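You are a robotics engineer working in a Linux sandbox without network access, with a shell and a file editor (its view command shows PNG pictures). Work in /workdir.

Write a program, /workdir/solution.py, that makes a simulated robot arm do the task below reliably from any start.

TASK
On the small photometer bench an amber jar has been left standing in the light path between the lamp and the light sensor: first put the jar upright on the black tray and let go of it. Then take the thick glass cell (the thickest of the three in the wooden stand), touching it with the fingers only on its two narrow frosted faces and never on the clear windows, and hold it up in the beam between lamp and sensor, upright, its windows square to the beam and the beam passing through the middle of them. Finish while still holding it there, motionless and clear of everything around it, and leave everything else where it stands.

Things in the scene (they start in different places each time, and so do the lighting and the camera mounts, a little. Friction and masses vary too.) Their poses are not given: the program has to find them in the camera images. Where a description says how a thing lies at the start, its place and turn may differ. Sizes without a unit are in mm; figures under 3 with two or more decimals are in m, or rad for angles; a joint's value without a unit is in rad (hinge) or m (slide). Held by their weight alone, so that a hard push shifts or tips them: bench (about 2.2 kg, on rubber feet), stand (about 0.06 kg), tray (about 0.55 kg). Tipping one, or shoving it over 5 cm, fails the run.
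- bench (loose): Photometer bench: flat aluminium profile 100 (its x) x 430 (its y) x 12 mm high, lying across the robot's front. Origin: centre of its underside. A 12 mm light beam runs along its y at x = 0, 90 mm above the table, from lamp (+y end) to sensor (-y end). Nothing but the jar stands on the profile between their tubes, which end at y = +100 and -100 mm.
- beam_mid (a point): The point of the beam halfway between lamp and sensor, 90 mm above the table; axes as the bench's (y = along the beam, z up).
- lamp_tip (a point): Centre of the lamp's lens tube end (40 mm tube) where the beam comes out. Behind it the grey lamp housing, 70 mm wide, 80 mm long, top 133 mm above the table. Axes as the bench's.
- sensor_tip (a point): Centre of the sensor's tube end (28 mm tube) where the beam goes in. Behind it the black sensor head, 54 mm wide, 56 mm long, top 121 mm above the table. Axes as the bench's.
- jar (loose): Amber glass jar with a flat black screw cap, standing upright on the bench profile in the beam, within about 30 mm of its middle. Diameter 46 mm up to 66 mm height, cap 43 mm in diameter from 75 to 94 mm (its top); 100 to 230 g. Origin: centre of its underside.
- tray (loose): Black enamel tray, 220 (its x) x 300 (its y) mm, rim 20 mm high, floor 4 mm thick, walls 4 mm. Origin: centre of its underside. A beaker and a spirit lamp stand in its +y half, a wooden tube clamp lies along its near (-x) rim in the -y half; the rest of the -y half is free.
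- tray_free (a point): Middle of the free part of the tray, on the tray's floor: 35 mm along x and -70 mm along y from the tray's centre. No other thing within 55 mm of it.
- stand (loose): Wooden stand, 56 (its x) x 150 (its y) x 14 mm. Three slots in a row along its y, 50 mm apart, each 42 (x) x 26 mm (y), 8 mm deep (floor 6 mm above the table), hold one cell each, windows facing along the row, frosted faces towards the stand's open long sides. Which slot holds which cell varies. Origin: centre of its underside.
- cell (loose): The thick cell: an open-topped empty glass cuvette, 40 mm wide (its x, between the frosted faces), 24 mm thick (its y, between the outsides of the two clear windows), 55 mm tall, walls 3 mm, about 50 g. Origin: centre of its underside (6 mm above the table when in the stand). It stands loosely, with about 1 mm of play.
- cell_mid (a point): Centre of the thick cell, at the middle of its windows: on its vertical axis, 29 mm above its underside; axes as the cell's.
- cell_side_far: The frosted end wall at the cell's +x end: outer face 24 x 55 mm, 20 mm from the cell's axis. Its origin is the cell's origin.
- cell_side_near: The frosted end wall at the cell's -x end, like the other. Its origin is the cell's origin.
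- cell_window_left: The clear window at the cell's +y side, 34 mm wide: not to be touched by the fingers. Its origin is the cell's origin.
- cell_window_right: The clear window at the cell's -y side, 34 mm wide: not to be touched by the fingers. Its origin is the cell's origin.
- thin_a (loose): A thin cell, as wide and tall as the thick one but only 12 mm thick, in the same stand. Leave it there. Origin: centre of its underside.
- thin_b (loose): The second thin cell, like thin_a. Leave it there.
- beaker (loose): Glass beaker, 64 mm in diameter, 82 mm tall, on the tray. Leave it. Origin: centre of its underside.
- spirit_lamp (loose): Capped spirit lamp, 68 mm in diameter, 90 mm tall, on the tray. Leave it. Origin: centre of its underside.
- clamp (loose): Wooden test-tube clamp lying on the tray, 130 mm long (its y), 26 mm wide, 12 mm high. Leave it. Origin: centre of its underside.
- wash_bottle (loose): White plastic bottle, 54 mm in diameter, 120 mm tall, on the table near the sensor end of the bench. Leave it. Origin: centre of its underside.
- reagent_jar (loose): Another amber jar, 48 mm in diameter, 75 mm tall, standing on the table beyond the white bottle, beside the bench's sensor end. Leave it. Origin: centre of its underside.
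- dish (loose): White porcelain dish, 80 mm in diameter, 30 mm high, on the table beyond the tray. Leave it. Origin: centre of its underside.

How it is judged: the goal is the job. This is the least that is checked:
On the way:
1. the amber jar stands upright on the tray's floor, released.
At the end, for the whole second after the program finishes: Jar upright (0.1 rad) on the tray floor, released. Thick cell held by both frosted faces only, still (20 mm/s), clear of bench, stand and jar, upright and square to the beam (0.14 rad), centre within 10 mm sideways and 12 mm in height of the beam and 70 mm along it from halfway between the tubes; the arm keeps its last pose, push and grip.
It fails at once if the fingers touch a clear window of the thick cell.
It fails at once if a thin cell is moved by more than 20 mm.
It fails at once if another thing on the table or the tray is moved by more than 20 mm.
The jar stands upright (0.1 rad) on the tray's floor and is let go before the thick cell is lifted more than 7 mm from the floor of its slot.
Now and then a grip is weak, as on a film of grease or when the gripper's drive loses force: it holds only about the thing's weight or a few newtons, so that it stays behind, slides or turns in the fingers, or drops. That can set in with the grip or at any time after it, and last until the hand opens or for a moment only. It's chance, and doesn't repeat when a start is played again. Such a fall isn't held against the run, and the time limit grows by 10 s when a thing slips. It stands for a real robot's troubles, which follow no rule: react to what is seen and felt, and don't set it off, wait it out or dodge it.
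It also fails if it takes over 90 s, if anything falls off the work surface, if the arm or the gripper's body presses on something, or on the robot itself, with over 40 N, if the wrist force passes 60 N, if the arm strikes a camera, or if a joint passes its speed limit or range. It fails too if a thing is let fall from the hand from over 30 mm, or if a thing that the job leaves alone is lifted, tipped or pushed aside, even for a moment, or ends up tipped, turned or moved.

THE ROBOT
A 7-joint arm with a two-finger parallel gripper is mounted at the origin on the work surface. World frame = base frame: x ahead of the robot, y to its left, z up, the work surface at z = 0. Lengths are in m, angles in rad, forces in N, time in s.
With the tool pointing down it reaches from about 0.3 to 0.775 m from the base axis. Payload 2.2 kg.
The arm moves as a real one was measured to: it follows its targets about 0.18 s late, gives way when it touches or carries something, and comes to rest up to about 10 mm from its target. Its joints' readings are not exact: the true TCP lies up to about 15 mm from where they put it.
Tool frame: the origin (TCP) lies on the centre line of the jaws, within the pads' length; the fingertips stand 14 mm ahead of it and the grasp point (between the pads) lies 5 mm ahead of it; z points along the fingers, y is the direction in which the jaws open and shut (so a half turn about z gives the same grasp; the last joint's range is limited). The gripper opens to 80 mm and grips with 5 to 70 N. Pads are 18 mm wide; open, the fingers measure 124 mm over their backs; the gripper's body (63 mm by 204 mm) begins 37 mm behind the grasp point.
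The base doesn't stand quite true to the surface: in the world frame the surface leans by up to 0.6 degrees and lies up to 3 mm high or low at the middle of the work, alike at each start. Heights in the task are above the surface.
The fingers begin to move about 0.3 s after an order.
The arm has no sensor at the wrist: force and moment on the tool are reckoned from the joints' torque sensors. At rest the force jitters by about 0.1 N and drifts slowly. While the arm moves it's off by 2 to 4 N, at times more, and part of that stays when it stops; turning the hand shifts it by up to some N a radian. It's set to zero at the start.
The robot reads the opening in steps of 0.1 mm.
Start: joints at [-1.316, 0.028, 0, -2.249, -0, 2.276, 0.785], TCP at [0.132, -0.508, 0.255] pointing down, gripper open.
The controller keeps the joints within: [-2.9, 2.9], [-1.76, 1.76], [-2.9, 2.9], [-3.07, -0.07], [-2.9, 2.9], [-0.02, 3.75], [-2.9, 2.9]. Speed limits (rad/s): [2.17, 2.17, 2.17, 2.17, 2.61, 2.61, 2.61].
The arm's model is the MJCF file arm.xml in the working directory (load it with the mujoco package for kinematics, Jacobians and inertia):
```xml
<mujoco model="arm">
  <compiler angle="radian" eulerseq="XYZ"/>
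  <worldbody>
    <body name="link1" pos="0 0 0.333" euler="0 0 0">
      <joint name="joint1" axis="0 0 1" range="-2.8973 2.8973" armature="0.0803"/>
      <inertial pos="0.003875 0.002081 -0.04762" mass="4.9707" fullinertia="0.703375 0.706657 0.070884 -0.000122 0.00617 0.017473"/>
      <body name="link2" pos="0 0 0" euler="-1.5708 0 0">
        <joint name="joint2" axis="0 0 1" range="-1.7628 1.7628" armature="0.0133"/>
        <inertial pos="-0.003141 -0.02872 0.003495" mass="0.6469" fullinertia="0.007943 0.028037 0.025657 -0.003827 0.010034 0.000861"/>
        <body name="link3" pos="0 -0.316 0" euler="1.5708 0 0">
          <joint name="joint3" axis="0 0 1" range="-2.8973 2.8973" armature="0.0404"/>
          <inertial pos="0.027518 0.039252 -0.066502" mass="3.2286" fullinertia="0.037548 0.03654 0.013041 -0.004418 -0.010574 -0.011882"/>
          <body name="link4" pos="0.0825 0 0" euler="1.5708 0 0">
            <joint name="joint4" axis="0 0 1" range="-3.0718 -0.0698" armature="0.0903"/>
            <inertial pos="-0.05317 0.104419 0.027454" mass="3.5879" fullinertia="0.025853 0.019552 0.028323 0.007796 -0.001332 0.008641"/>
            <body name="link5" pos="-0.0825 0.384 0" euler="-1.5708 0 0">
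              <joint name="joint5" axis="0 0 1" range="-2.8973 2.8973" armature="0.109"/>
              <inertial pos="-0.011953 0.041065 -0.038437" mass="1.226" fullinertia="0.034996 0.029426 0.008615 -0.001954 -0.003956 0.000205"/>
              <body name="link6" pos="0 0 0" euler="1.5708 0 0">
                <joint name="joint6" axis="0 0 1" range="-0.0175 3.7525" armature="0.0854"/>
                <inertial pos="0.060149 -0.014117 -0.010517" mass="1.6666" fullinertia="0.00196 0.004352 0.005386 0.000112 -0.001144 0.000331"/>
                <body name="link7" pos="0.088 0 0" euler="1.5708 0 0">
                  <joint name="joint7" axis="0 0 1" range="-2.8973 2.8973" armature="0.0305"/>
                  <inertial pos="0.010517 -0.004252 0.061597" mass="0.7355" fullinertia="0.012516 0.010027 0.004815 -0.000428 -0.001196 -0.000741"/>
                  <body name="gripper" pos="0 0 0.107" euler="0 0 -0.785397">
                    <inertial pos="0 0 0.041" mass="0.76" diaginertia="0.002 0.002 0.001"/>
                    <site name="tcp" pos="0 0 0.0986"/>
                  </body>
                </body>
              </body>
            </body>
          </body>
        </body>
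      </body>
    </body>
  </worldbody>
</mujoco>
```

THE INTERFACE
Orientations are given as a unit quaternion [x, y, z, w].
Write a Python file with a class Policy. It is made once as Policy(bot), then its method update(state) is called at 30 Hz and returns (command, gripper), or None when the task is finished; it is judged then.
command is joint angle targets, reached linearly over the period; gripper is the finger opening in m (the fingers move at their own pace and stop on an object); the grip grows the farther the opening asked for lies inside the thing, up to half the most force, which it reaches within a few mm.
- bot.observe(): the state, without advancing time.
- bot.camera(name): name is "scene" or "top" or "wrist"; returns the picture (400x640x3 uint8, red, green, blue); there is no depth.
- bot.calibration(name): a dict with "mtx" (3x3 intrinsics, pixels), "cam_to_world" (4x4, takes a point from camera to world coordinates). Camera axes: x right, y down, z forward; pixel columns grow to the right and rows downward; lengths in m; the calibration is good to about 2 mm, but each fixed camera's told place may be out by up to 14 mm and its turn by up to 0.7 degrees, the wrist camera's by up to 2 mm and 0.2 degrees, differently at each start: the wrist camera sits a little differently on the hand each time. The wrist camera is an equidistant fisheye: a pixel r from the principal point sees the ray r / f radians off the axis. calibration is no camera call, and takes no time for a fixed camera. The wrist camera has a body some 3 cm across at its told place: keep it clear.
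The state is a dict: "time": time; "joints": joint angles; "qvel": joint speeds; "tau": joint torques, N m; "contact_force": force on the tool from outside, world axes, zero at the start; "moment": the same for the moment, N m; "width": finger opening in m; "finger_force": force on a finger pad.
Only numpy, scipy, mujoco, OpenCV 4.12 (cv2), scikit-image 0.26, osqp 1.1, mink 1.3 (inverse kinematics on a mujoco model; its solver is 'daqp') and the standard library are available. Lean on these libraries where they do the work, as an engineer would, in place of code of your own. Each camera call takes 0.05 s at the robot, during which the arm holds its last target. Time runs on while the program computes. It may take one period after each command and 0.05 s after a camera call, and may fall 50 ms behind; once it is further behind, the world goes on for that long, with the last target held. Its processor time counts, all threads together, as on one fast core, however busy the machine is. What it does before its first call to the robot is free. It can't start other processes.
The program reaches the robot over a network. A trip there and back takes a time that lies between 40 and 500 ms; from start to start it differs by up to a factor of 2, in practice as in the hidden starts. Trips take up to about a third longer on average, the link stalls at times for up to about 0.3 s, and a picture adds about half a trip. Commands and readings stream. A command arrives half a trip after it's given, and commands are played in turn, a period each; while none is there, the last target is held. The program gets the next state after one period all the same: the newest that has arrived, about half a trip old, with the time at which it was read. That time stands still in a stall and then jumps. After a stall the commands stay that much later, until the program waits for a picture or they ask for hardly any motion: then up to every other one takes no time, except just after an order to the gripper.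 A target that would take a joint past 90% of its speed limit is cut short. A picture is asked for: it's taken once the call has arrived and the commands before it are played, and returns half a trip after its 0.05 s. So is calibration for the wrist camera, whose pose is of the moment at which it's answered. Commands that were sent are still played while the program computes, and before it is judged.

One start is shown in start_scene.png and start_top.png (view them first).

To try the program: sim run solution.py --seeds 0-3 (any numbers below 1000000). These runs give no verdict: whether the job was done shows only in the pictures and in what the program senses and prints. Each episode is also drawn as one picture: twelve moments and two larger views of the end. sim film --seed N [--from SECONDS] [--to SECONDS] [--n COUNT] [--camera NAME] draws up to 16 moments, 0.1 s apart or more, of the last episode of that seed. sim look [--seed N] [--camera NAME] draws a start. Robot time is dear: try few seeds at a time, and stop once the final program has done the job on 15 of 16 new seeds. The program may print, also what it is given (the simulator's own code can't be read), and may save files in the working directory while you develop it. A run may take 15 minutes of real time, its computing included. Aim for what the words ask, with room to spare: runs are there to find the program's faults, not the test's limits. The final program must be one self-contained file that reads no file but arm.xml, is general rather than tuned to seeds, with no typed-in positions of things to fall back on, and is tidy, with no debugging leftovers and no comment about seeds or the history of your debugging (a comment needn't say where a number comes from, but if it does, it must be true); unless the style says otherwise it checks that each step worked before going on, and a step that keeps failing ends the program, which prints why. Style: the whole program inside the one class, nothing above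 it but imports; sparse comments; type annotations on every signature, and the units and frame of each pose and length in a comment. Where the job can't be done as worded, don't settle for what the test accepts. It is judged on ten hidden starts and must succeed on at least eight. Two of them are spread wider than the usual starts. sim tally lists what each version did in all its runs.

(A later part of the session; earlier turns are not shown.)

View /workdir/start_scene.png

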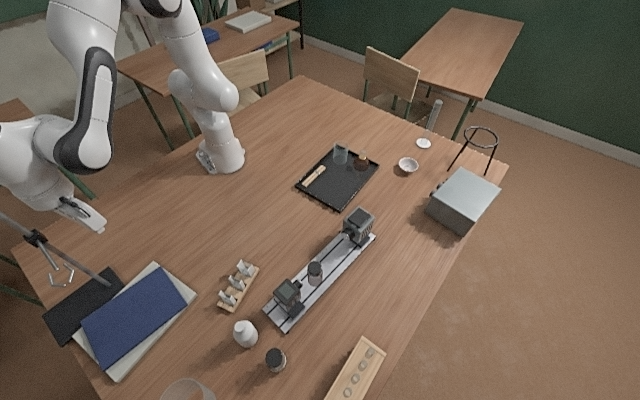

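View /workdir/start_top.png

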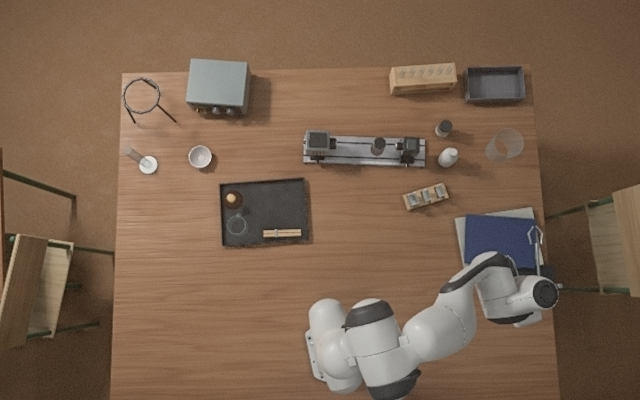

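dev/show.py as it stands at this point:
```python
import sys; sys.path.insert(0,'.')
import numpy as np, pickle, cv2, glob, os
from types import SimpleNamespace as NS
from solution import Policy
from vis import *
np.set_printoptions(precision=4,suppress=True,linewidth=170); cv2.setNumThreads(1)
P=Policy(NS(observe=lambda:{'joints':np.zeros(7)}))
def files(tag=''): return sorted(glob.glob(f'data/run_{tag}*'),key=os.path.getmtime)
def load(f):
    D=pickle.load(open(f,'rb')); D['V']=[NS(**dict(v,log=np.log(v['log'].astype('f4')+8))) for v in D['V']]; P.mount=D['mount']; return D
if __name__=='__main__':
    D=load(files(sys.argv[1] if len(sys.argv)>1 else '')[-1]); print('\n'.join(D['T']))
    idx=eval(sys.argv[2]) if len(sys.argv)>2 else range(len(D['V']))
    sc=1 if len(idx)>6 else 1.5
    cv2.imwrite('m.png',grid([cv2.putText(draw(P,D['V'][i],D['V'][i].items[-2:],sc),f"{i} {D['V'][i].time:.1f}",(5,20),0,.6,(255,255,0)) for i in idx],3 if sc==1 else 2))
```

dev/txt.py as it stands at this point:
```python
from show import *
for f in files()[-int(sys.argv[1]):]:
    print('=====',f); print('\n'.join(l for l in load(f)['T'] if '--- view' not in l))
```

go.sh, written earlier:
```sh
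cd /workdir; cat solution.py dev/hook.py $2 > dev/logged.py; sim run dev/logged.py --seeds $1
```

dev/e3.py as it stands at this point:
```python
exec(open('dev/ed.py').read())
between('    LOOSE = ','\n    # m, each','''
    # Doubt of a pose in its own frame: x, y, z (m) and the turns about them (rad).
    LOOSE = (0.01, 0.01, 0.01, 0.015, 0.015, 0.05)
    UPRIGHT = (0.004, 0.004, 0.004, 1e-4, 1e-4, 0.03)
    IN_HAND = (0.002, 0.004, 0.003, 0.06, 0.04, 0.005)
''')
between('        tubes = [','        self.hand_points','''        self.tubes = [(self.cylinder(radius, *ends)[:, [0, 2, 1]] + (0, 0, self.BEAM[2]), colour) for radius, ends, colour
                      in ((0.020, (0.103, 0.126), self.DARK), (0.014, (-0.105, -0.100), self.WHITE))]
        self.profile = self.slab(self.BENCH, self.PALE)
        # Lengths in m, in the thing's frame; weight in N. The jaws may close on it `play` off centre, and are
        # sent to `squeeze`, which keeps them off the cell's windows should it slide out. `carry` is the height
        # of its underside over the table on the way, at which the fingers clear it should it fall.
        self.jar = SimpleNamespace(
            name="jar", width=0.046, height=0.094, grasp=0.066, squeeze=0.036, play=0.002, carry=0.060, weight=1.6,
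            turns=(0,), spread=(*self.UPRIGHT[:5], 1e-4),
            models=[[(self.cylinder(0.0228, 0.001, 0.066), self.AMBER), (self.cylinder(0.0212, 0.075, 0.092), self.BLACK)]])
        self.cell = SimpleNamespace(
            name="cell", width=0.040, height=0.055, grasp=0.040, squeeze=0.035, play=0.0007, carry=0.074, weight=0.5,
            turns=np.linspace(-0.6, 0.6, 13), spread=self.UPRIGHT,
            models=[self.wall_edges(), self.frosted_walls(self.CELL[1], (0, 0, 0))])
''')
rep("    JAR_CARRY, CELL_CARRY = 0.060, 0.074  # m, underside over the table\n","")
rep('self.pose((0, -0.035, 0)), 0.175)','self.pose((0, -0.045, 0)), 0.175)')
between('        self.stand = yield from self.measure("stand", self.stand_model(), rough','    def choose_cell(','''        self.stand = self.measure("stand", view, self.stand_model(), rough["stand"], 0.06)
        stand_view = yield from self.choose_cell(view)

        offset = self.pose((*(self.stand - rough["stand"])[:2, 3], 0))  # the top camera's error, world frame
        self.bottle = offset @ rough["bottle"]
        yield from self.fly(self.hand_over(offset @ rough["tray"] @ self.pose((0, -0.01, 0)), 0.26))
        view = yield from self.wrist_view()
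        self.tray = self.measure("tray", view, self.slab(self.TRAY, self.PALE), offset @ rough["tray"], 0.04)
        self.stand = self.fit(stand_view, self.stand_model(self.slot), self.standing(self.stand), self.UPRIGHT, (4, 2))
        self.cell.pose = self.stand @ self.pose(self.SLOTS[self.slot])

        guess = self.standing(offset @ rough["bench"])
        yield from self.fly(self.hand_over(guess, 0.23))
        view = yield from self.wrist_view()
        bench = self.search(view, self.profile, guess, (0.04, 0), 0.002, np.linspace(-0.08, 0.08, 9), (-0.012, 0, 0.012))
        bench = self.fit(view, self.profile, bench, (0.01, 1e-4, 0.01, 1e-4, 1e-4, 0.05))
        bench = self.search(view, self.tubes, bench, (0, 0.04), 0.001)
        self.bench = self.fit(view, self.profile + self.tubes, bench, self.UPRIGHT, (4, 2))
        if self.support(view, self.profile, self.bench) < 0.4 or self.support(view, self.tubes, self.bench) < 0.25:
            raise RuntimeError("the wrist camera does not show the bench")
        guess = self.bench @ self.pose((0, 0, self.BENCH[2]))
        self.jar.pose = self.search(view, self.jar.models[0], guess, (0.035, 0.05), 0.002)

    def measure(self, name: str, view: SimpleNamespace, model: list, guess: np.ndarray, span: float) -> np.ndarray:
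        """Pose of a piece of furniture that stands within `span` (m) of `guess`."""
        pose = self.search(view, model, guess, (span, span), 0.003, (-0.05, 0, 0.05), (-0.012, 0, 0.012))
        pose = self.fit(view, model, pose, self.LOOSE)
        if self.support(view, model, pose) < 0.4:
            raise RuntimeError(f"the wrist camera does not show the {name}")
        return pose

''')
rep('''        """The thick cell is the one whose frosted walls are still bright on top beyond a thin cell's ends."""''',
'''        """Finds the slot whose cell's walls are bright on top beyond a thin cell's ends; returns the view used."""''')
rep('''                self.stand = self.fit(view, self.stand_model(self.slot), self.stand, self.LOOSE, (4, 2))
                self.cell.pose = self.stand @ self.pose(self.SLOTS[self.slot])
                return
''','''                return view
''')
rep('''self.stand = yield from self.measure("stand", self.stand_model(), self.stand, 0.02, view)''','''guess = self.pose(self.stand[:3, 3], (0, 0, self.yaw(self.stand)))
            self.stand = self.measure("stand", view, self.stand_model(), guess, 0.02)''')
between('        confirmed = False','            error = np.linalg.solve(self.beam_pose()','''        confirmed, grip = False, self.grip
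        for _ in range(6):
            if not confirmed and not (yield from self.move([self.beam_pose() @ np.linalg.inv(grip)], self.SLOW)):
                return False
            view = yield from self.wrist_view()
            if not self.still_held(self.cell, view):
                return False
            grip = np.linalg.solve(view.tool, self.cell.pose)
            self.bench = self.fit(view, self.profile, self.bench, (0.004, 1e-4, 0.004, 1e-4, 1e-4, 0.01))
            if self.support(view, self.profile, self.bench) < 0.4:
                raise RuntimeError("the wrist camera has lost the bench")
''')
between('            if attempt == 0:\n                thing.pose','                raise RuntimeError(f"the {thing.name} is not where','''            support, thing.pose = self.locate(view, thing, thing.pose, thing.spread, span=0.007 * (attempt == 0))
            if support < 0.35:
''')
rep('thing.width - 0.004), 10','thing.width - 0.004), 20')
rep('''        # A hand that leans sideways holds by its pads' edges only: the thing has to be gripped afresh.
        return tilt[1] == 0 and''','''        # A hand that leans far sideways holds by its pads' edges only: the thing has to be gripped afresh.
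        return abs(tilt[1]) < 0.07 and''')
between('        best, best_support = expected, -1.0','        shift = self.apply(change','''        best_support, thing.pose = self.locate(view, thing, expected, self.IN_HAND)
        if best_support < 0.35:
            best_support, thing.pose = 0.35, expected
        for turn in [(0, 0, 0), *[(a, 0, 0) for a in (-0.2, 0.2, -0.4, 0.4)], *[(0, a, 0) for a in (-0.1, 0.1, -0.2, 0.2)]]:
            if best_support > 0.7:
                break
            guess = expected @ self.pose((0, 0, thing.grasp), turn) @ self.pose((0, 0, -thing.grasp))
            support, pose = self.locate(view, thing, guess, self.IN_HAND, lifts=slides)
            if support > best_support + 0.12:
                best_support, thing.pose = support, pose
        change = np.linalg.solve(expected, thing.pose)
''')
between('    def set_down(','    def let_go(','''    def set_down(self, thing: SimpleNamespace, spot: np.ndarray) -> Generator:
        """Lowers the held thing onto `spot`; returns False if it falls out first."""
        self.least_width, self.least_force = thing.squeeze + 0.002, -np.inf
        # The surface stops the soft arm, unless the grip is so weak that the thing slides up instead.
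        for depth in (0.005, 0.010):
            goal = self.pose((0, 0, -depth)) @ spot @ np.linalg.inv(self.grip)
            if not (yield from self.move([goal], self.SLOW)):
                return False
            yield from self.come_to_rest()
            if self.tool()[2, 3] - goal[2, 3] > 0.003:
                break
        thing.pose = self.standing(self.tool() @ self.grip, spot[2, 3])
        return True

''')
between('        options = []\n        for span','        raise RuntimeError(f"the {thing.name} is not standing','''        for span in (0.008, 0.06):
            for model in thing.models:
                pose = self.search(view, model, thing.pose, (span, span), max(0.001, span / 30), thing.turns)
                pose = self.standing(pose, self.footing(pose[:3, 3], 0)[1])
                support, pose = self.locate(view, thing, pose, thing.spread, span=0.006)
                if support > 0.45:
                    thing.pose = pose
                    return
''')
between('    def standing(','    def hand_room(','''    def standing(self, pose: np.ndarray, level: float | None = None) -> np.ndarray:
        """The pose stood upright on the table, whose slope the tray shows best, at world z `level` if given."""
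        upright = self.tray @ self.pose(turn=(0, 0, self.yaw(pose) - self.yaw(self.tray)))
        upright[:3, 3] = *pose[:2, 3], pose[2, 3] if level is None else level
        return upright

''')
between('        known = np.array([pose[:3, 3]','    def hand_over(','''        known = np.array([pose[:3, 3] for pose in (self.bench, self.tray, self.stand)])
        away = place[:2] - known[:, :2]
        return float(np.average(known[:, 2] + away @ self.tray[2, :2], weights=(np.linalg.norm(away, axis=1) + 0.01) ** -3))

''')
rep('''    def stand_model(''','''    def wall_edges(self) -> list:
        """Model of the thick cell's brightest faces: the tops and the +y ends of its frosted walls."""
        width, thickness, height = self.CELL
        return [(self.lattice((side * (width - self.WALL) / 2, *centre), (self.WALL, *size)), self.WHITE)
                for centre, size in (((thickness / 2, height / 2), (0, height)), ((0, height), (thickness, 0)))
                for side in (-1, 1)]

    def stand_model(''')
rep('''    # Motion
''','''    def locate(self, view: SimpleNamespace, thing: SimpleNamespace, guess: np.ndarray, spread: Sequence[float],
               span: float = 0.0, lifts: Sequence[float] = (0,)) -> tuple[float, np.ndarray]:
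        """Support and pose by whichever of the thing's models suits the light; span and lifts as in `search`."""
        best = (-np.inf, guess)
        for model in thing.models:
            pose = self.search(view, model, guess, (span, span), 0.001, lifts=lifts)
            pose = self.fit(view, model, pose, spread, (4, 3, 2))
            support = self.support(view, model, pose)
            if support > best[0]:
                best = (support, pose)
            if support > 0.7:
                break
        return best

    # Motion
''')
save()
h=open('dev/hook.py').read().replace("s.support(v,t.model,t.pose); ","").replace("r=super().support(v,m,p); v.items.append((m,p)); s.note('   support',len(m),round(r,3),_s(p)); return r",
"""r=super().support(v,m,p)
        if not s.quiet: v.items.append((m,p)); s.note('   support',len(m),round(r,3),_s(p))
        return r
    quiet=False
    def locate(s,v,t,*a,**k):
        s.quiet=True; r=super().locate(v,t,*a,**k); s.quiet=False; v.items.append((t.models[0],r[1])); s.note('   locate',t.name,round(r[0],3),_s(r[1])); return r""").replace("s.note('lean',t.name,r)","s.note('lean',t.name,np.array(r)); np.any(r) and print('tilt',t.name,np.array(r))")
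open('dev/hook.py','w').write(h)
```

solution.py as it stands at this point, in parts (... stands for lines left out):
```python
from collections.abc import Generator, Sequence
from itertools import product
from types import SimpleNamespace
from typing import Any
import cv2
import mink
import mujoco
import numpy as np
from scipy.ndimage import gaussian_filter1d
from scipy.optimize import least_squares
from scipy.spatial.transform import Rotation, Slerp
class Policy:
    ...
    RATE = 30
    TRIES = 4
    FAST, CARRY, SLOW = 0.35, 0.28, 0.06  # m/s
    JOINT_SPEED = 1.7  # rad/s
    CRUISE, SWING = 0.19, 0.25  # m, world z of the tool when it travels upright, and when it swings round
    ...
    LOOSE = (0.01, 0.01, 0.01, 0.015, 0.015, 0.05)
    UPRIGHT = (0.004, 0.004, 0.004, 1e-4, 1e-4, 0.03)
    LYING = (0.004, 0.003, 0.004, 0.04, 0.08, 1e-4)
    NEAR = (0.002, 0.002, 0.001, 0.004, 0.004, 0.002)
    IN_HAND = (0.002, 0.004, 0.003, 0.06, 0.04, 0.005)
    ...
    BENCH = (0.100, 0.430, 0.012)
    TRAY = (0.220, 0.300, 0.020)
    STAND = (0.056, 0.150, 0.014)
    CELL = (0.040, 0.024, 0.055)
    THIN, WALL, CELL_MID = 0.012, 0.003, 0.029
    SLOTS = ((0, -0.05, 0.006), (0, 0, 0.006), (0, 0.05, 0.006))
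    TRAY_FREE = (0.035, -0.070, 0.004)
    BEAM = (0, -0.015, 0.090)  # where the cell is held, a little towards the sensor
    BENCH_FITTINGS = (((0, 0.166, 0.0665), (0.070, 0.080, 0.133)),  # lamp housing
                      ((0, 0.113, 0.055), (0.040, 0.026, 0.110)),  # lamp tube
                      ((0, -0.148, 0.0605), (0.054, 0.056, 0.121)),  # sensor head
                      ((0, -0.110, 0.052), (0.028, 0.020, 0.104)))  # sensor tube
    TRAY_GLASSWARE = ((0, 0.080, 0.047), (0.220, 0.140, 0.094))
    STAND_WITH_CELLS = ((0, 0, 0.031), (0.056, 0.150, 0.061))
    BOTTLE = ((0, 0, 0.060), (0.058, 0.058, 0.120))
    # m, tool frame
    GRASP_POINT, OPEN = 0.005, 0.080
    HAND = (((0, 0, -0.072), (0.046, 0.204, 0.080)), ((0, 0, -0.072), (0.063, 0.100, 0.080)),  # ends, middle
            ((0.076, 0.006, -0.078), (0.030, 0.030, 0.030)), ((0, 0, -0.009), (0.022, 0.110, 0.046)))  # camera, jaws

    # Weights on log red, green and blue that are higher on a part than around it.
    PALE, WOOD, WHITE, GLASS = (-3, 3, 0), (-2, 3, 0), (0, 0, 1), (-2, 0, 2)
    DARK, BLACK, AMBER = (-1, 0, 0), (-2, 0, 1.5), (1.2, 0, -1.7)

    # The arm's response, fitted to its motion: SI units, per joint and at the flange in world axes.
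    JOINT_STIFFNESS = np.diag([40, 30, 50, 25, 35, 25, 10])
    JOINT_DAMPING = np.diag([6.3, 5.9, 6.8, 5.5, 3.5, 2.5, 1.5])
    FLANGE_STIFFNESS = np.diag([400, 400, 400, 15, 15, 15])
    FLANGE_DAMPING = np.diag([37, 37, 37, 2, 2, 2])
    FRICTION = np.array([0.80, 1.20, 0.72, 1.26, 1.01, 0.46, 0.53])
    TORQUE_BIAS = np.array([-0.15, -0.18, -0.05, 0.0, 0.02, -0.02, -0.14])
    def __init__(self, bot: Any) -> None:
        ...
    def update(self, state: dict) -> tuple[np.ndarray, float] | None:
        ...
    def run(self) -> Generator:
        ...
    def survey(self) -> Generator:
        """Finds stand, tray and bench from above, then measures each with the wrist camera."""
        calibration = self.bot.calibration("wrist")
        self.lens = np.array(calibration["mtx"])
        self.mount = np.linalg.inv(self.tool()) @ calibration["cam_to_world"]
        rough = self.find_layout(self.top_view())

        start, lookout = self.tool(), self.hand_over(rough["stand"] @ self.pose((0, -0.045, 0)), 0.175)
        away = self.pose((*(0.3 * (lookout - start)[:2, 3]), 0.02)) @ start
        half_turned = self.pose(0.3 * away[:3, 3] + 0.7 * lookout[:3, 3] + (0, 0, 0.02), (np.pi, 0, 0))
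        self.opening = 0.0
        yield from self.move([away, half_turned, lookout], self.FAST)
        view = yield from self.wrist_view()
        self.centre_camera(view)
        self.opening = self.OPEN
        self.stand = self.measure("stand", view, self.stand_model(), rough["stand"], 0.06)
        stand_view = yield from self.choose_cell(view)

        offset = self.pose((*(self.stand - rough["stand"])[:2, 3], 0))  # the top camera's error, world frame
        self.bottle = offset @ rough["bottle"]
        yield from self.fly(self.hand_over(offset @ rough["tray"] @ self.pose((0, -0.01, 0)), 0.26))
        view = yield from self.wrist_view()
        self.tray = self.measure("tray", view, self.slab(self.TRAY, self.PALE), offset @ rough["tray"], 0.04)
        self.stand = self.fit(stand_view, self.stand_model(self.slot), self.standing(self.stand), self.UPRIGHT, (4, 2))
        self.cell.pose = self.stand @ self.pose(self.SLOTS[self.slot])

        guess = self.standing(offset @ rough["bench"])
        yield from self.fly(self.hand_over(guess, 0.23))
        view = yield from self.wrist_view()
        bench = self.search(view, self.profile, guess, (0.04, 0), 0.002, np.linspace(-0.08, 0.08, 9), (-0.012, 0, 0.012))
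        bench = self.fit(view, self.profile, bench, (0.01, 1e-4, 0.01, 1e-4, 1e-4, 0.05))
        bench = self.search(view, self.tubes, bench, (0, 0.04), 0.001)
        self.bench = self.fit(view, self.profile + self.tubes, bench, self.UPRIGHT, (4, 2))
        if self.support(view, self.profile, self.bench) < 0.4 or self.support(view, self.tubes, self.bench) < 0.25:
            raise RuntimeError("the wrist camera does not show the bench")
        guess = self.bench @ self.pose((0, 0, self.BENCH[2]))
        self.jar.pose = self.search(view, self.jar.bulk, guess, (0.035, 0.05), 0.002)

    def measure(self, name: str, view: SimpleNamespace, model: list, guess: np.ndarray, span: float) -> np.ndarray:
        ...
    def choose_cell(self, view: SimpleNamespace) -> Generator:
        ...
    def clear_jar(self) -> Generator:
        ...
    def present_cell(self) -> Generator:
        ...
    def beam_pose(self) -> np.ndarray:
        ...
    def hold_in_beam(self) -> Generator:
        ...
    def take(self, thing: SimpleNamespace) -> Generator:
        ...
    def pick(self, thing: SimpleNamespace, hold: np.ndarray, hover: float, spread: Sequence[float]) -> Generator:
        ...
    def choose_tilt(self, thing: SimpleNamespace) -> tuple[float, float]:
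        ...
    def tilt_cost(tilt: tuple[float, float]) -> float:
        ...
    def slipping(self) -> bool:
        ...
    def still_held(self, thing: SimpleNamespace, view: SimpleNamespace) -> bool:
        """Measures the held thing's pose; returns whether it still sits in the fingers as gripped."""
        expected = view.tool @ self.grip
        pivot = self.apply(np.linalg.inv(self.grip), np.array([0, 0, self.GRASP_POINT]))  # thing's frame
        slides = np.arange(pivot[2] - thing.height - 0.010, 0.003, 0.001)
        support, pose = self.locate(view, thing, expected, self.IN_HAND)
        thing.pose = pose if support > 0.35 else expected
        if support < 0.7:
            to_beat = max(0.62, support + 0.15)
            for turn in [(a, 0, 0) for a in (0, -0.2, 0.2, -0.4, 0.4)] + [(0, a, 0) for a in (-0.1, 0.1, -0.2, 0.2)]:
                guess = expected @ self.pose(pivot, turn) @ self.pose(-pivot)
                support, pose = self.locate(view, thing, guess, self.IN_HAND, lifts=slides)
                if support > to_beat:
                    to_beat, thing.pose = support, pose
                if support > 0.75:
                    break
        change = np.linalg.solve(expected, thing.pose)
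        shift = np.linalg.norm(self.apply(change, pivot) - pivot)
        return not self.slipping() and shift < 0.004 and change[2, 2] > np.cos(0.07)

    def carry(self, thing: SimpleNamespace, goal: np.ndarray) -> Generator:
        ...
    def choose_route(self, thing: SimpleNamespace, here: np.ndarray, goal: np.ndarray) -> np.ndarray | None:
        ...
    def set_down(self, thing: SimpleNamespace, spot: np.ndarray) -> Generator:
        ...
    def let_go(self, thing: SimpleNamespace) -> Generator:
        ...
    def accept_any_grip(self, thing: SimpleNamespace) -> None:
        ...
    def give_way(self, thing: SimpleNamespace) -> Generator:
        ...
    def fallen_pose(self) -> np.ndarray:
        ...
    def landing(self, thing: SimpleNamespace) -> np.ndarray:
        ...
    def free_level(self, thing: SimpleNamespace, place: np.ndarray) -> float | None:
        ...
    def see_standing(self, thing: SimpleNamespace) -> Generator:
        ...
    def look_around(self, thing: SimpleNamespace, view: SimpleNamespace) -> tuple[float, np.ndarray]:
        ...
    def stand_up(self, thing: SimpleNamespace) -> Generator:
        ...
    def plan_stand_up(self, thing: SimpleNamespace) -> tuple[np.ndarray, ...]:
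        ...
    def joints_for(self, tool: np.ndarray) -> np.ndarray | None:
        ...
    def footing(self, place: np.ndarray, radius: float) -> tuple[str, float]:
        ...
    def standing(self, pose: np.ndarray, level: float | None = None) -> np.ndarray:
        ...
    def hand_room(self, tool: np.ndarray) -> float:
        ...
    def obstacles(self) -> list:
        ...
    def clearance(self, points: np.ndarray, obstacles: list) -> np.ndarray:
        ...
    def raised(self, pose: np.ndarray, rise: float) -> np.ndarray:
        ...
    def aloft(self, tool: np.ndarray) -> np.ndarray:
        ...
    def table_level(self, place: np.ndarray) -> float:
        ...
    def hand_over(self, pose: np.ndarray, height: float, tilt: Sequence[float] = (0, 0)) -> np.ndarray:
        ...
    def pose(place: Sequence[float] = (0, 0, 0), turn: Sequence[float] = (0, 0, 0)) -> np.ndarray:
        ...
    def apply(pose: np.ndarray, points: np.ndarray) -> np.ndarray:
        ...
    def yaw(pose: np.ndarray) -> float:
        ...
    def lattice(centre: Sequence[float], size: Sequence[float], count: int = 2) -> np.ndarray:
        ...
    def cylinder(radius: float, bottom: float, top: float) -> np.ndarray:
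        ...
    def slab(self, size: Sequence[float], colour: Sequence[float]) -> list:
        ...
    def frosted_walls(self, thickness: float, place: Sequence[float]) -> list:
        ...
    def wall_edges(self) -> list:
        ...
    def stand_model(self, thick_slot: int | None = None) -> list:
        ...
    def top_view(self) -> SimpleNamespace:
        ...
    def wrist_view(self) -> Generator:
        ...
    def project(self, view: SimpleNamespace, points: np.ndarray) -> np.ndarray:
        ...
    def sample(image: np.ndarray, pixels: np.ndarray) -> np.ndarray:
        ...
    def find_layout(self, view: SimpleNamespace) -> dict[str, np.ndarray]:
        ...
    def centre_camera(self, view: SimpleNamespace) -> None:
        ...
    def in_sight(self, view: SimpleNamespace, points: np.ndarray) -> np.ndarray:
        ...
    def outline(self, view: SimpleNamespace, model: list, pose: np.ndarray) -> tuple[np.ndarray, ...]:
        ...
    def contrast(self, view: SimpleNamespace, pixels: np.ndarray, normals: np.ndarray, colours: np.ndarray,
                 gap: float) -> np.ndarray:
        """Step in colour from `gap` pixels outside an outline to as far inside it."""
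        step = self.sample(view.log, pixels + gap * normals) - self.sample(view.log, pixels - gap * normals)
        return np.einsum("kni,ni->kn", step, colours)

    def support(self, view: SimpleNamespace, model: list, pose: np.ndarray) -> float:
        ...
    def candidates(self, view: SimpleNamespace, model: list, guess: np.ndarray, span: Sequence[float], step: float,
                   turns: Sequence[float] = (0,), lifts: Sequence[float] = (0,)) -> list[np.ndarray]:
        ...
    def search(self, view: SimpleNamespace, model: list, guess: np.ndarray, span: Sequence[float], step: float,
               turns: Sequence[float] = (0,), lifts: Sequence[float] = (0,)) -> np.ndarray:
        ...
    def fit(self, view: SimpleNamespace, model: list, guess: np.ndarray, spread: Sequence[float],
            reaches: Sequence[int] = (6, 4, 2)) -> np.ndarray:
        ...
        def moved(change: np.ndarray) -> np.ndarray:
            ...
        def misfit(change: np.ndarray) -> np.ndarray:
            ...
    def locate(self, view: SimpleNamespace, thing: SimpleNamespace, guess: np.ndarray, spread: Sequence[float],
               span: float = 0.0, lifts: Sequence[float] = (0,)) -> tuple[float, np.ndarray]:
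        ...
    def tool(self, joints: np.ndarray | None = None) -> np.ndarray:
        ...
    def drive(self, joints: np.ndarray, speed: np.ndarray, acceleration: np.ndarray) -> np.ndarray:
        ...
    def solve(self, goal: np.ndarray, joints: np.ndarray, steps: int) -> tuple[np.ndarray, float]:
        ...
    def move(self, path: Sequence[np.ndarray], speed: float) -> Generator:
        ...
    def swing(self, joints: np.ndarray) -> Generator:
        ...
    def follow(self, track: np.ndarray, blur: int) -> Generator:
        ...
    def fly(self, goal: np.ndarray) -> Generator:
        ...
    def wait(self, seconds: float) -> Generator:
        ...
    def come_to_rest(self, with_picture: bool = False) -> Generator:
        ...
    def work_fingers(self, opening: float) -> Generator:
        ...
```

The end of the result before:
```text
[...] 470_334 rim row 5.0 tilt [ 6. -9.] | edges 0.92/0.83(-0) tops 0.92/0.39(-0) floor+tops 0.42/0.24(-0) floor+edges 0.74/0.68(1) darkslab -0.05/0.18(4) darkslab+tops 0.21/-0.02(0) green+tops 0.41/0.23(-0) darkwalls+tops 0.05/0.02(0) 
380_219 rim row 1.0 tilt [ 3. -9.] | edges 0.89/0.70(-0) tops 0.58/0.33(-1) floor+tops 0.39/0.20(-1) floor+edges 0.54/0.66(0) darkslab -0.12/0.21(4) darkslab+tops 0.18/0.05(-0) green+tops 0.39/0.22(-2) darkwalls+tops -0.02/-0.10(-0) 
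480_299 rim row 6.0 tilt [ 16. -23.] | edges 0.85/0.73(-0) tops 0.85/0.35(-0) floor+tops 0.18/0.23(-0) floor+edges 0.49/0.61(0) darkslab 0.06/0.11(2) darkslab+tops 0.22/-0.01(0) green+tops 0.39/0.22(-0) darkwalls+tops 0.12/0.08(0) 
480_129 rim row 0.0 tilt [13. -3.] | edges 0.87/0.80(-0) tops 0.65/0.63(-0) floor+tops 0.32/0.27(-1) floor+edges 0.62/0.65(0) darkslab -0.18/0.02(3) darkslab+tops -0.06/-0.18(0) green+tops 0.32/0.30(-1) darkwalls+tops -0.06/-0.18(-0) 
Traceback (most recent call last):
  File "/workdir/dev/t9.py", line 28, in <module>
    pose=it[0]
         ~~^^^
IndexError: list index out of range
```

```bash
cd /workdir && cat > dev/t10.py <<'EOF'
import sys; sys.path.insert(0,'dev'); sys.path.insert(0,'.')
from show import *
def contrast(view,pixels,normals,colours,gap):
    step=P.sample(view.log,pixels+gap*normals)-P.sample(view.log,pixels-gap*normals)
    return np.where(colours.any(1),np.einsum("kni,ni->kn",step,colours),abs(step).max(-1)-0.03)
P.contrast=contrast
W,T,H=P.CELL; A=(0,0,0)
def face(c,s,col): return (P.lattice(c,s),col)
tops=[face((s*(W-P.WALL)/2,0,H),(P.WALL,T,0),A) for s in(-1,1)]
cands={'slab':P.slab(P.CELL,A),'slab+tops':P.slab(P.CELL,A)+tops,'walls':[(c,A) for c,_ in P.frosted_walls(T,(0,0,0))],
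 'slab+edges':P.slab(P.CELL,A)+[(c,A) for c,_ in P.wall_edges()]}
seen=set(); ims=[]
for f in files()[::-1]:
    tag=f[9:16]
    if tag in seen: continue
    D=load(f)
    if not any('BEAM True' in t for t in D['T']): continue
    v=D['V'][-1]
    it=[p for m,p in v.items if len(m)==4]
    if not it: continue
    seen.add(tag); pose=it[0]
    print(tag,'now %.2f'%P.locate(v,P.cell,pose,P.IN_HAND)[0],end=' | ')
    for k,m in cands.items():
        r=[]
        for dz,a in ((0,0),(0.007,0),(-.007,0),(0,.2)):
            g=pose@P.pose((0,0,dz+.04),(a,0,0))@P.pose((0,0,-.04)); p=P.fit(v,m,g,P.IN_HAND,(4,3,2)); r.append(P.support(v,m,p))
            if len(r)==1: e=np.linalg.solve(pose,p); e=(e[2,3]*1000,e[2,1]*1000)
        print(f"{k} {r[0]:.2f}/{max(r[1:]):.2f}({e[0]:.0f},{e[1]:.0f})",end='  ')
    print()
EOF
python dev/t10.py
```

```text
530_094 now 0.29 | slab 0.76/0.61(0,-15)  slab+tops 0.75/0.56(0,-17)  walls 0.68/0.69(1,-19)  slab+edges 0.69/0.54(0,-18)  
515_309 now 0.79 | slab 0.94/0.64(0,-1)  slab+tops 0.86/0.63(0,-4)  walls 0.62/0.65(0,25)  slab+edges 0.85/0.65(0,-3)  
530_179 now 0.87 | slab 0.94/0.80(0,-4)  slab+tops 0.90/0.67(0,-5)  walls 0.83/0.81(0,-2)  slab+edges 0.91/0.93(0,2)  
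385_184 now 0.88 | slab 0.89/0.60(1,-6)  slab+tops 0.87/0.64(0,-9)  walls 0.72/0.66(1,-2)  slab+edges 0.88/0.66(0,-3)  
420_254 now 0.47 | slab 0.68/0.77(-1,-12)  slab+tops 0.74/0.75(-1,-15)  walls 0.77/0.80(1,-18)  slab+edges 0.76/0.77(-1,-13)  
425_334 now 0.88 | slab 0.86/0.61(1,-13)  slab+tops 0.82/0.62(1,-13)  walls 0.52/0.54(1,-8)  slab+edges 0.84/0.75(0,-11)  
395_259 now 0.91 | slab 0.90/0.81(0,-6)  slab+tops 0.91/0.75(0,-0)  walls 0.76/0.70(1,-6)  slab+edges 0.91/0.80(0,5)  
485_214 now 0.84 | slab 0.90/0.79(0,-7)  slab+tops 0.84/0.66(0,-4)  walls 0.71/0.70(0,-7)  slab+edges 0.86/0.75(0,-3)  
395_314 now 0.71 | slab 0.88/0.65(0,-6)  slab+tops 0.84/0.65(0,-4)  walls 0.71/0.75(0,-0)  slab+edges 0.79/0.64(0,-4)  
470_334 now 0.92 | slab 0.96/0.83(1,-10)  slab+tops 0.95/0.83(0,-13)  walls 0.75/0.71(1,-9)  slab+edges 0.94/0.81(0,-7)  
380_219 now 0.89 | slab 0.96/0.84(0,-7)  slab+tops 0.92/0.73(0,-1)  walls 0.71/0.69(0,-6)  slab+edges 0.93/0.76(0,1)  
480_299 now 0.85 | slab 0.84/0.66(1,-10)  slab+tops 0.83/0.55(1,-8)  walls 0.69/0.65(0,-3)  slab+edges 0.89/0.62(1,-3)  
480_129 now 0.87 | slab 0.98/0.76(0,10)  slab+tops 0.90/0.69(0,12)  walls 0.83/0.79(0,2)  slab+edges 0.92/0.90(0,12)
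```

```bash
cd /workdir && cat > dev/t11.py <<'EOF'
import sys; sys.path.insert(0,'dev'); sys.path.insert(0,'.')
from show import *
def contrast(view,pixels,normals,colours,gap):
    step=P.sample(view.log,pixels+gap*normals)-P.sample(view.log,pixels-gap*normals)
    return np.where(colours.any(1),np.einsum("kni,ni->kn",step,colours),abs(step).max(-1)-0.03)
P.contrast=contrast
W,T,H=P.CELL; A=(0,0,0)
def face(c,s,col): return (P.lattice(c,s),col)
tops=[face((s*(W-P.WALL)/2,0,H),(P.WALL,T,0),A) for s in(-1,1)]
cands={'slab':P.slab(P.CELL,A),'slab+tops':P.slab(P.CELL,A)+tops}
seen=set()
slides=np.arange(-0.025,0.003,0.001)
for f in files()[::-1]:
    tag=f[9:16]
    D=load(f)
    if not any('BEAM True' in t for t in D['T']): continue
    for v in D['V'][-3::2]:
        it=[p for m,p in v.items if len(m)==4]
        if not it: continue
        pose=it[0]
        print(tag,'now %.2f'%P.locate(v,P.cell,pose,P.IN_HAND)[0],end=' | ')
        for k,m in cands.items():
            print(k,end=' ')
            for dz in (0,0.007,0.014):
                p=P.search(v,m,pose@P.pose((0,0,dz)),(0,0),0.001,lifts=slides)
                p=P.fit(v,m,p,P.IN_HAND,(4,3,2)); e=np.linalg.solve(pose,p)
                print(f"{P.support(v,m,p):.2f}({e[2,3]*1000:.0f},{e[2,1]*1000:.0f})",end=' ')
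        print()
EOF
python dev/t11.py
```

```text
530_094 now 0.33 | slab 0.79(0,-13) 0.79(0,-13) 0.79(0,-13) slab+tops 0.77(0,-14) 0.77(0,-14) 0.76(0,-14) 
530_094 now 0.29 | slab 0.76(0,-15) 0.76(0,-15) 0.76(0,-15) slab+tops 0.75(0,-17) 0.75(0,-17) 0.75(0,-17) 
515_309 now 0.78 | slab 0.90(1,2) 0.90(1,2) 0.90(1,2) slab+tops 0.81(0,-3) 0.81(0,-3) 0.81(0,-3) 
515_309 now 0.79 | slab 0.94(0,-1) 0.94(0,-1) 0.94(0,-1) slab+tops 0.86(0,-4) 0.86(0,-3) 0.86(0,-4) 
530_179 now 0.86 | slab 0.94(0,-6) 0.94(1,-6) 0.94(0,-6) slab+tops 0.91(0,-8) 0.91(0,-8) 0.91(0,-11) 
530_179 now 0.87 | slab 0.94(0,-4) 0.94(0,-4) 0.94(0,-4) slab+tops 0.90(0,-5) 0.89(0,-2) 0.91(0,-7) 
385_184 now 0.88 | slab 0.88(1,-5) 0.88(1,-5) 0.88(1,-5) slab+tops 0.87(0,-7) 0.87(0,-7) 0.87(0,-7) 
385_184 now 0.88 | slab 0.89(1,-6) 0.89(1,-6) 0.89(1,-6) slab+tops 0.88(0,-10) 0.88(0,-9) 0.88(0,-10) 
420_254 now 0.43 | slab 0.75(2,-18) 0.80(8,-19) 0.80(8,-19) slab+tops 0.74(-2,-25) 0.77(8,-15) 0.72(10,26) 
420_254 now 0.47 | slab 0.67(-1,-7) 0.72(8,-2) 0.72(8,-2) slab+tops 0.74(-2,-15) 0.75(7,-20) 0.72(9,12) 
425_334 now 0.88 | slab 0.85(1,-11) 0.85(1,-11) 0.85(1,-11) slab+tops 0.80(0,-12) 0.80(0,-12) 0.80(1,-12) 
425_334 now 0.88 | slab 0.86(1,-13) 0.86(1,-13) 0.86(1,-13) slab+tops 0.82(1,-13) 0.82(1,-13) 0.81(1,-13) 
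395_259 now 0.91 | slab 1.00(0,-0) 1.00(1,-0) 1.00(1,-0) slab+tops 0.97(0,4) 0.97(0,3) 0.97(0,4) 
395_259 now 0.91 | slab 0.90(0,-6) 0.90(0,-6) 0.90(0,-6) slab+tops 0.91(0,0) 0.91(0,0) 0.90(0,-1) 
485_214 now 0.85 | slab 0.90(0,-3) 0.90(0,-3) 0.90(0,-3) slab+tops 0.84(0,1) 0.83(0,-0) 0.84(0,0) 
485_214 now 0.84 | slab 0.90(1,-6) 0.90(0,-7) 0.90(0,-7) slab+tops 0.84(0,-4) 0.84(0,-4) 0.84(0,-4) 
395_314 now 0.70 | slab 0.86(-1,-9) 0.86(-1,-9) 0.86(-1,-9) slab+tops 0.81(-1,-7) 0.81(-1,-7) 0.82(-0,-7) 
395_314 now 0.71 | slab 0.88(0,-6) 0.88(-0,-9) 0.88(-0,-9) slab+tops 0.84(0,-4) 0.84(0,-4) 0.84(0,-4) 
470_334 now 0.92 | slab 0.96(1,-7) 0.96(1,-7) 0.96(1,-8) slab+tops 0.95(0,-9) 0.95(0,-9) 0.95(0,-12) 
470_334 now 0.92 | slab 0.96(1,-10) 0.96(1,-10) 0.96(1,-10) slab+tops 0.95(0,-13) 0.95(0,-13) 0.95(0,-13) 
380_219 now 0.87 | slab 1.00(0,-5) 1.00(0,-5) 1.00(0,-5) slab+tops 0.92(0,0) 0.92(0,-0) 0.92(0,-0) 
380_219 now 0.89 | slab 0.96(0,-6) 0.96(0,-6) 0.96(0,-6) slab+tops 0.92(0,-2) 0.92(0,-2) 0.92(0,-2) 
480_299 now 0.80 | slab 0.99(1,-9) 0.99(1,-9) 0.99(1,-9) slab+tops 0.93(0,-9) 0.93(0,-9) 0.93(0,-9) 
480_299 now 0.85 | slab 0.83(1,-8) 0.83(1,-8) 0.84(1,-10) slab+tops 0.84(1,-8) 0.83(1,-9) 0.83(1,-9) 
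480_129 now 0.63 | slab 0.99(-1,-3) 0.99(-1,-3) 0.99(-1,-3) slab+tops 0.89(-1,-7) 0.89(-1,-11) 0.89(-1,-11) 
480_129 now 0.87 | slab 0.98(0,10) 0.98(0,10) 0.98(0,10) slab+tops 0.90(0,11) 0.91(0,8) 0.92(0,9)
```

```bash
cd /workdir && cat > dev/t12.py <<'EOF'
import sys; sys.path.insert(0,'dev'); sys.path.insert(0,'.')
from show import *
f=[f for f in files('420_254') if any('BEAM True' in t for t in load(f)['T'])][-1]
D=load(f); print('\n'.join(D['T'][-60:]))
v=D['V'][-1]; pose=[p for m,p in v.items if len(m)==4][0]
cv2.imwrite('m.png',grid([draw(P,v,[(P.cell.bulk,pose)],1.5),draw(P,v,[],1.5)],2))
EOF
python dev/t12.py | grep -v "locate cell 0.[0-3]" | tail -25
```

View /workdir/m.png

```text
 45.8    locate cell 0.475 [585.4 116.6  72.8  -7.4  -6.9 168.6]
 45.8    locate cell 0.506 [585.7 115.8  74.5 -25.8 -11.6 168.5]
 45.8    locate cell 0.586 [ 587.1  108.8   74.2 -178.1  -12.8  169.7]
 45.8    locate cell 0.526 [ 588.7  100.9   74.8 -364.3  -17.8  174. ]
 45.8    locate cell 0.468 [584.  119.2  71.3  43.7  15.5 166.7]
 45.8    in hand True [-0.7  0.   1.6  2.6  2.3 -1.1]
 45.8    support 1 0.953 [583.7 131.    6.6 -10.2  -8.6 171.8]
 47.4 rest err(tool) [-0.4  0.2 -0.7 -0.6 -0.1  0.4] F [-3.8  7.8  0.6] w 39.8 35.0
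 47.4 --- view 16
 47.4    locate cell 0.517 [586.  116.   68.2 -16.7  -9.3 171.9]
 47.4    locate cell 0.527 [586.  116.2  68.5 -12.4 -10.1 171.9]
 47.4    locate cell 0.614 [ 587.7  108.8   70.  -177.   -16.7  172.6]
 47.4    locate cell 0.523 [ 588.7  102.4   73.  -348.7  -17.3  175.8]
 47.4    locate cell 0.413 [583.5 119.   60.1  30.5  36.4 171.2]
 47.4    in hand True [-0.7 -0.3  1.3 -3.9  2.2 -0.7]
 47.4    support 1 0.949 [583.8 131.    6.5 -10.2  -8.6 172.2]
 48.4 rest err(tool) [ 0. -0.  0.  0.  0.  0.] F [-3.2  7.6  1.1] w 39.8 35.0
 48.4 --- view 17
 48.4    locate cell 0.514 [586.  116.1  68.1 -16.2  -9.3 171.8]
 48.4    locate cell 0.524 [586.  116.1  68.6 -13.1  -9.7 172. ]
 48.4    locate cell 0.597 [ 587.6  108.8   70.2 -175.2  -15.4  172.6]
 48.4    locate cell 0.512 [ 588.9  101.8   70.4 -341.7  -16.3  175.2]
 48.4    in hand True [-0.7 -0.3  1.2 -3.3  2.2 -0.8]
 48.4    support 1 0.948 [583.7 131.    6.5 -10.2  -8.6 171.9]
 48.4 BEAM True [ 0.2 -0.7  0.4 -6.  -0.7 -0.1]
```

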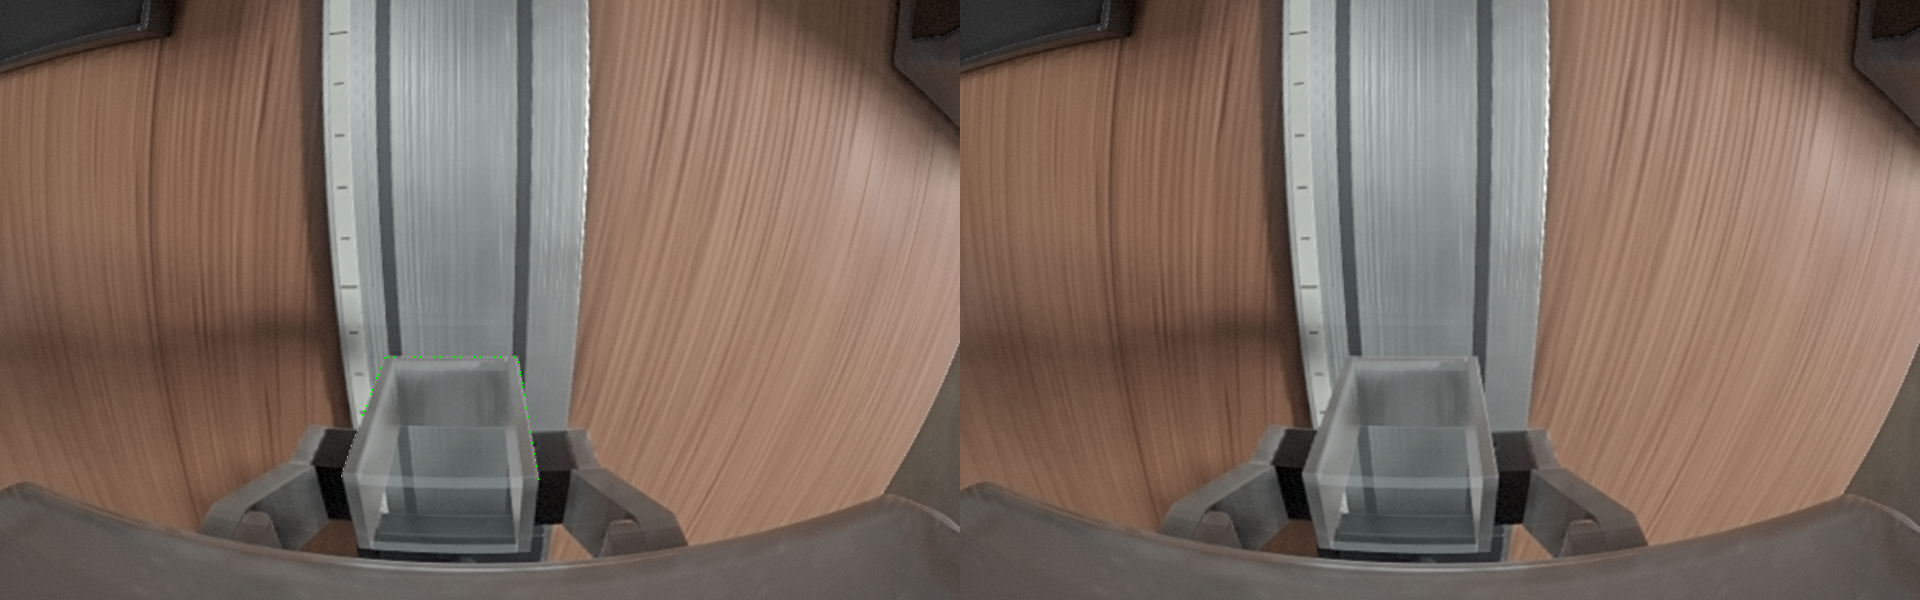

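```bash
cd /workdir && cp solution.py dev/v3.py && cat > dev/e9.py <<'EOF'
s=open('solution.py').read()
def rep(a,b):
    global s
    assert s.count(a)==1,(s.count(a),a)
    s=s.replace(a,b)
rep('''rough["tray"] @ self.pose((0, -0.01, 0)), 0.26''','''rough["tray"] @ self.pose((0, 0.025, 0)), 0.26''')
rep('''    DARK, BLACK, AMBER = (-1, 0, 0), (-2, 0, 1.5), (1.2, 0, -1.7)
''','''    DARK, BLACK, AMBER = (-1, 0, 0), (-2, 0, 1.5), (1.2, 0, -1.7)
    ANY = (0, 0, 0)  # any step in colour counts
''')
rep('''        return np.einsum("kni,ni->kn", step, colours)
''','''        weighted = np.einsum("kni,ni->kn", step, colours)
        return weighted if colours.any() else abs(step).max(-1) - 0.03
''')
rep('''        support, pose = self.locate(view, thing, expected, self.IN_HAND)
        thing.pose = pose if support > 0.35 else expected
''','''        support, thing.pose = self.locate(view, thing, expected, self.IN_HAND)
        if support < 0.4:  # in some light the bench behind it is the brighter one
            shape = [(corners, self.ANY) for corners, _ in thing.bulk]
            pose = self.search(view, shape, expected, (0, 0), 0.001, lifts=slides)
            thing.pose = self.fit(view, shape, pose, self.IN_HAND, (4, 3, 2))
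''')
open('solution.py','w').write(s)
EOF
python dev/e9.py && sh dev/go.sh 207,15 | tail -16; python dev/txt.py 2 | grep -E "=====|support|in hand|BEAM|locate jar" | cut -c1-150; python dev/show.py 530_094 "[1,2]" >/dev/null
```

View /workdir/m.png

```text
seed 207: ran (44.78 s, 2.59 s of it while the program computed)
  peaks (forces smoothed over 0.04 s; joint_speed as a share of its limit): {'wrist_N': 5.37, 'joint_speed': 0.48}
  printed:
    beam error mm/mrad [-0.3  0.4  1.5 -6.2  3.4 -6.2]
    Done at 42.9 s: the jar is on the tray and the thick cell is in the beam.
    saved 530_094
seed 15: ran (43.18 s, 0.87 s of it while the program computed)
  peaks (forces smoothed over 0.04 s; joint_speed as a share of its limit): {'wrist_N': 3.5, 'joint_speed': 0.47}
  printed:
    beam error mm/mrad [-0.3  0.   1.4 -0.4 -0.4 -1.6]
    Done at 41.7 s: the jar is on the tray and the thick cell is in the beam.
    saved 385_184
seed 15 drawn, picture: /workdir/pics/film_44_15.png
seed 207 drawn, picture: /workdir/pics/film_44_207.png
2 run
===== data/run_385_184_21006.pk
  4.4    support 7 0.826 [ 388.9 -198.5    9.8  -23.7   -8.6 -267.9]
  8.3    support 1 0.929 [389.6 465.2   6.1 -14.5 -13.7  62. ]
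 11.7    support 1 0.762 [ 680.7   -0.8   12.4  -11.2  -16.5 -157.1]
 11.7    support 2 0.696 [ 680.7   -0.8   12.4  -11.2  -16.5 -157.1]
 13.6    locate jar 0.7 [ 666.9  -47.9   19.   -11.2  -16.5 -157.1]
 15.7    locate jar 0.905 [ 667.1  -46.    19.8  -11.2  -16.5 -157.1]
 18.0    locate jar 0.792 [ 665.5  -45.9   37.6  -21.7  -13.8 -157.4]
 18.0    in hand True [ -0.5   0.1   1.2 -10.1   2.2   0. ]
 21.8    locate jar 0.839 [429.3 396.2  67.6 -25.4  -9.9  61. ]
 21.8    in hand True [ -0.5  -0.1   0.3 -10.1   4.2  -0. ]
 27.7    locate jar 0.655 [432.4 396.5   7.9 -14.5 -13.7  61. ]
 35.7    in hand True [-0.7 -0.3 -0.3 -6.9  5.8  0.1]
 39.8    in hand True [ -0.7  -0.6  -0.5 -11.4   4.5   0. ]
 39.8    support 1 0.923 [ 679.7   -0.7    7.6  -11.2  -16.5 -155.3]
 41.0    in hand True [ -0.6  -0.6  -0.4 -11.7   4.2  -0. ]
 41.0    support 1 0.947 [ 679.6   -0.7    7.3  -11.3  -16.5 -154.4]
 41.7    in hand True [ -0.7  -0.6  -0.5 -11.4   4.7  -0.1]
 41.7    support 1 0.939 [ 679.7   -0.7    7.4  -11.3  -16.5 -153.9]
 41.7 BEAM True [-0.3  0.   1.4 -0.4 -0.4 -1.6]
===== data/run_530_094_21016.pk
  5.1    support 7 0.942 [549.6 -98.9   9.  -31.4   1.5 152.9]
  8.5    support 1 0.982 [354.8 369.1   1.3  21.5   8.    5.1]
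 11.7    support 1 0.675 [668.5 -69.2  11.8  21.7   7.5  27.1]
 11.7    support 2 0.35 [668.5 -69.2  11.8  21.7   7.5  27.1]
 13.7    locate jar 0.678 [ 670.4 -101.6   24.2   21.7    7.5   27.1]
 15.9    locate jar 0.763 [670.7 -99.9  24.2  21.7   7.5  27.1]
 18.3    locate jar 0.7 [ 670.3 -100.6   39.4  -17.     1.4   27.5]
 18.3    locate jar 0.777 [ 670.3 -101.2   37.1  -21.     0.7   27.5]
 18.3    in hand True [  0.2  -1.   -1.4 -39.3  -6.4   0.1]
 23.0    locate jar 0.808 [390.7 298.6  56.  -15.7  -2.4   4.1]
 23.0    in hand True [  0.2  -1.3  -3.  -35.9 -10.3   0.1]
 27.8    locate jar 0.584 [394.4 298.9   4.2  21.5   8.    4.3]
 35.4    in hand True [  0.2  -1.2   0.3 -44.4 -10.4   0.4]
 40.0    in hand True [  0.6  -1.3   1.  -41.9 -17.2   0.7]
 40.0    support 1 0.936 [668.4 -69.1   6.9  21.7   7.5  29.5]
 41.7    in hand True [  0.4  -1.5   0.7 -48.6 -13.3   0.5]
 41.7    support 1 0.926 [668.1 -69.1   6.2  21.7   7.4  32.8]
 42.9    in hand True [  0.4  -1.5   0.7 -47.7 -13.2   0.4]
 42.9    support 1 0.928 [668.2 -69.1   6.3  21.7   7.3  36.4]
 42.9 BEAM True [-0.3  0.4  1.5 -6.2  3.4 -6.2]
```

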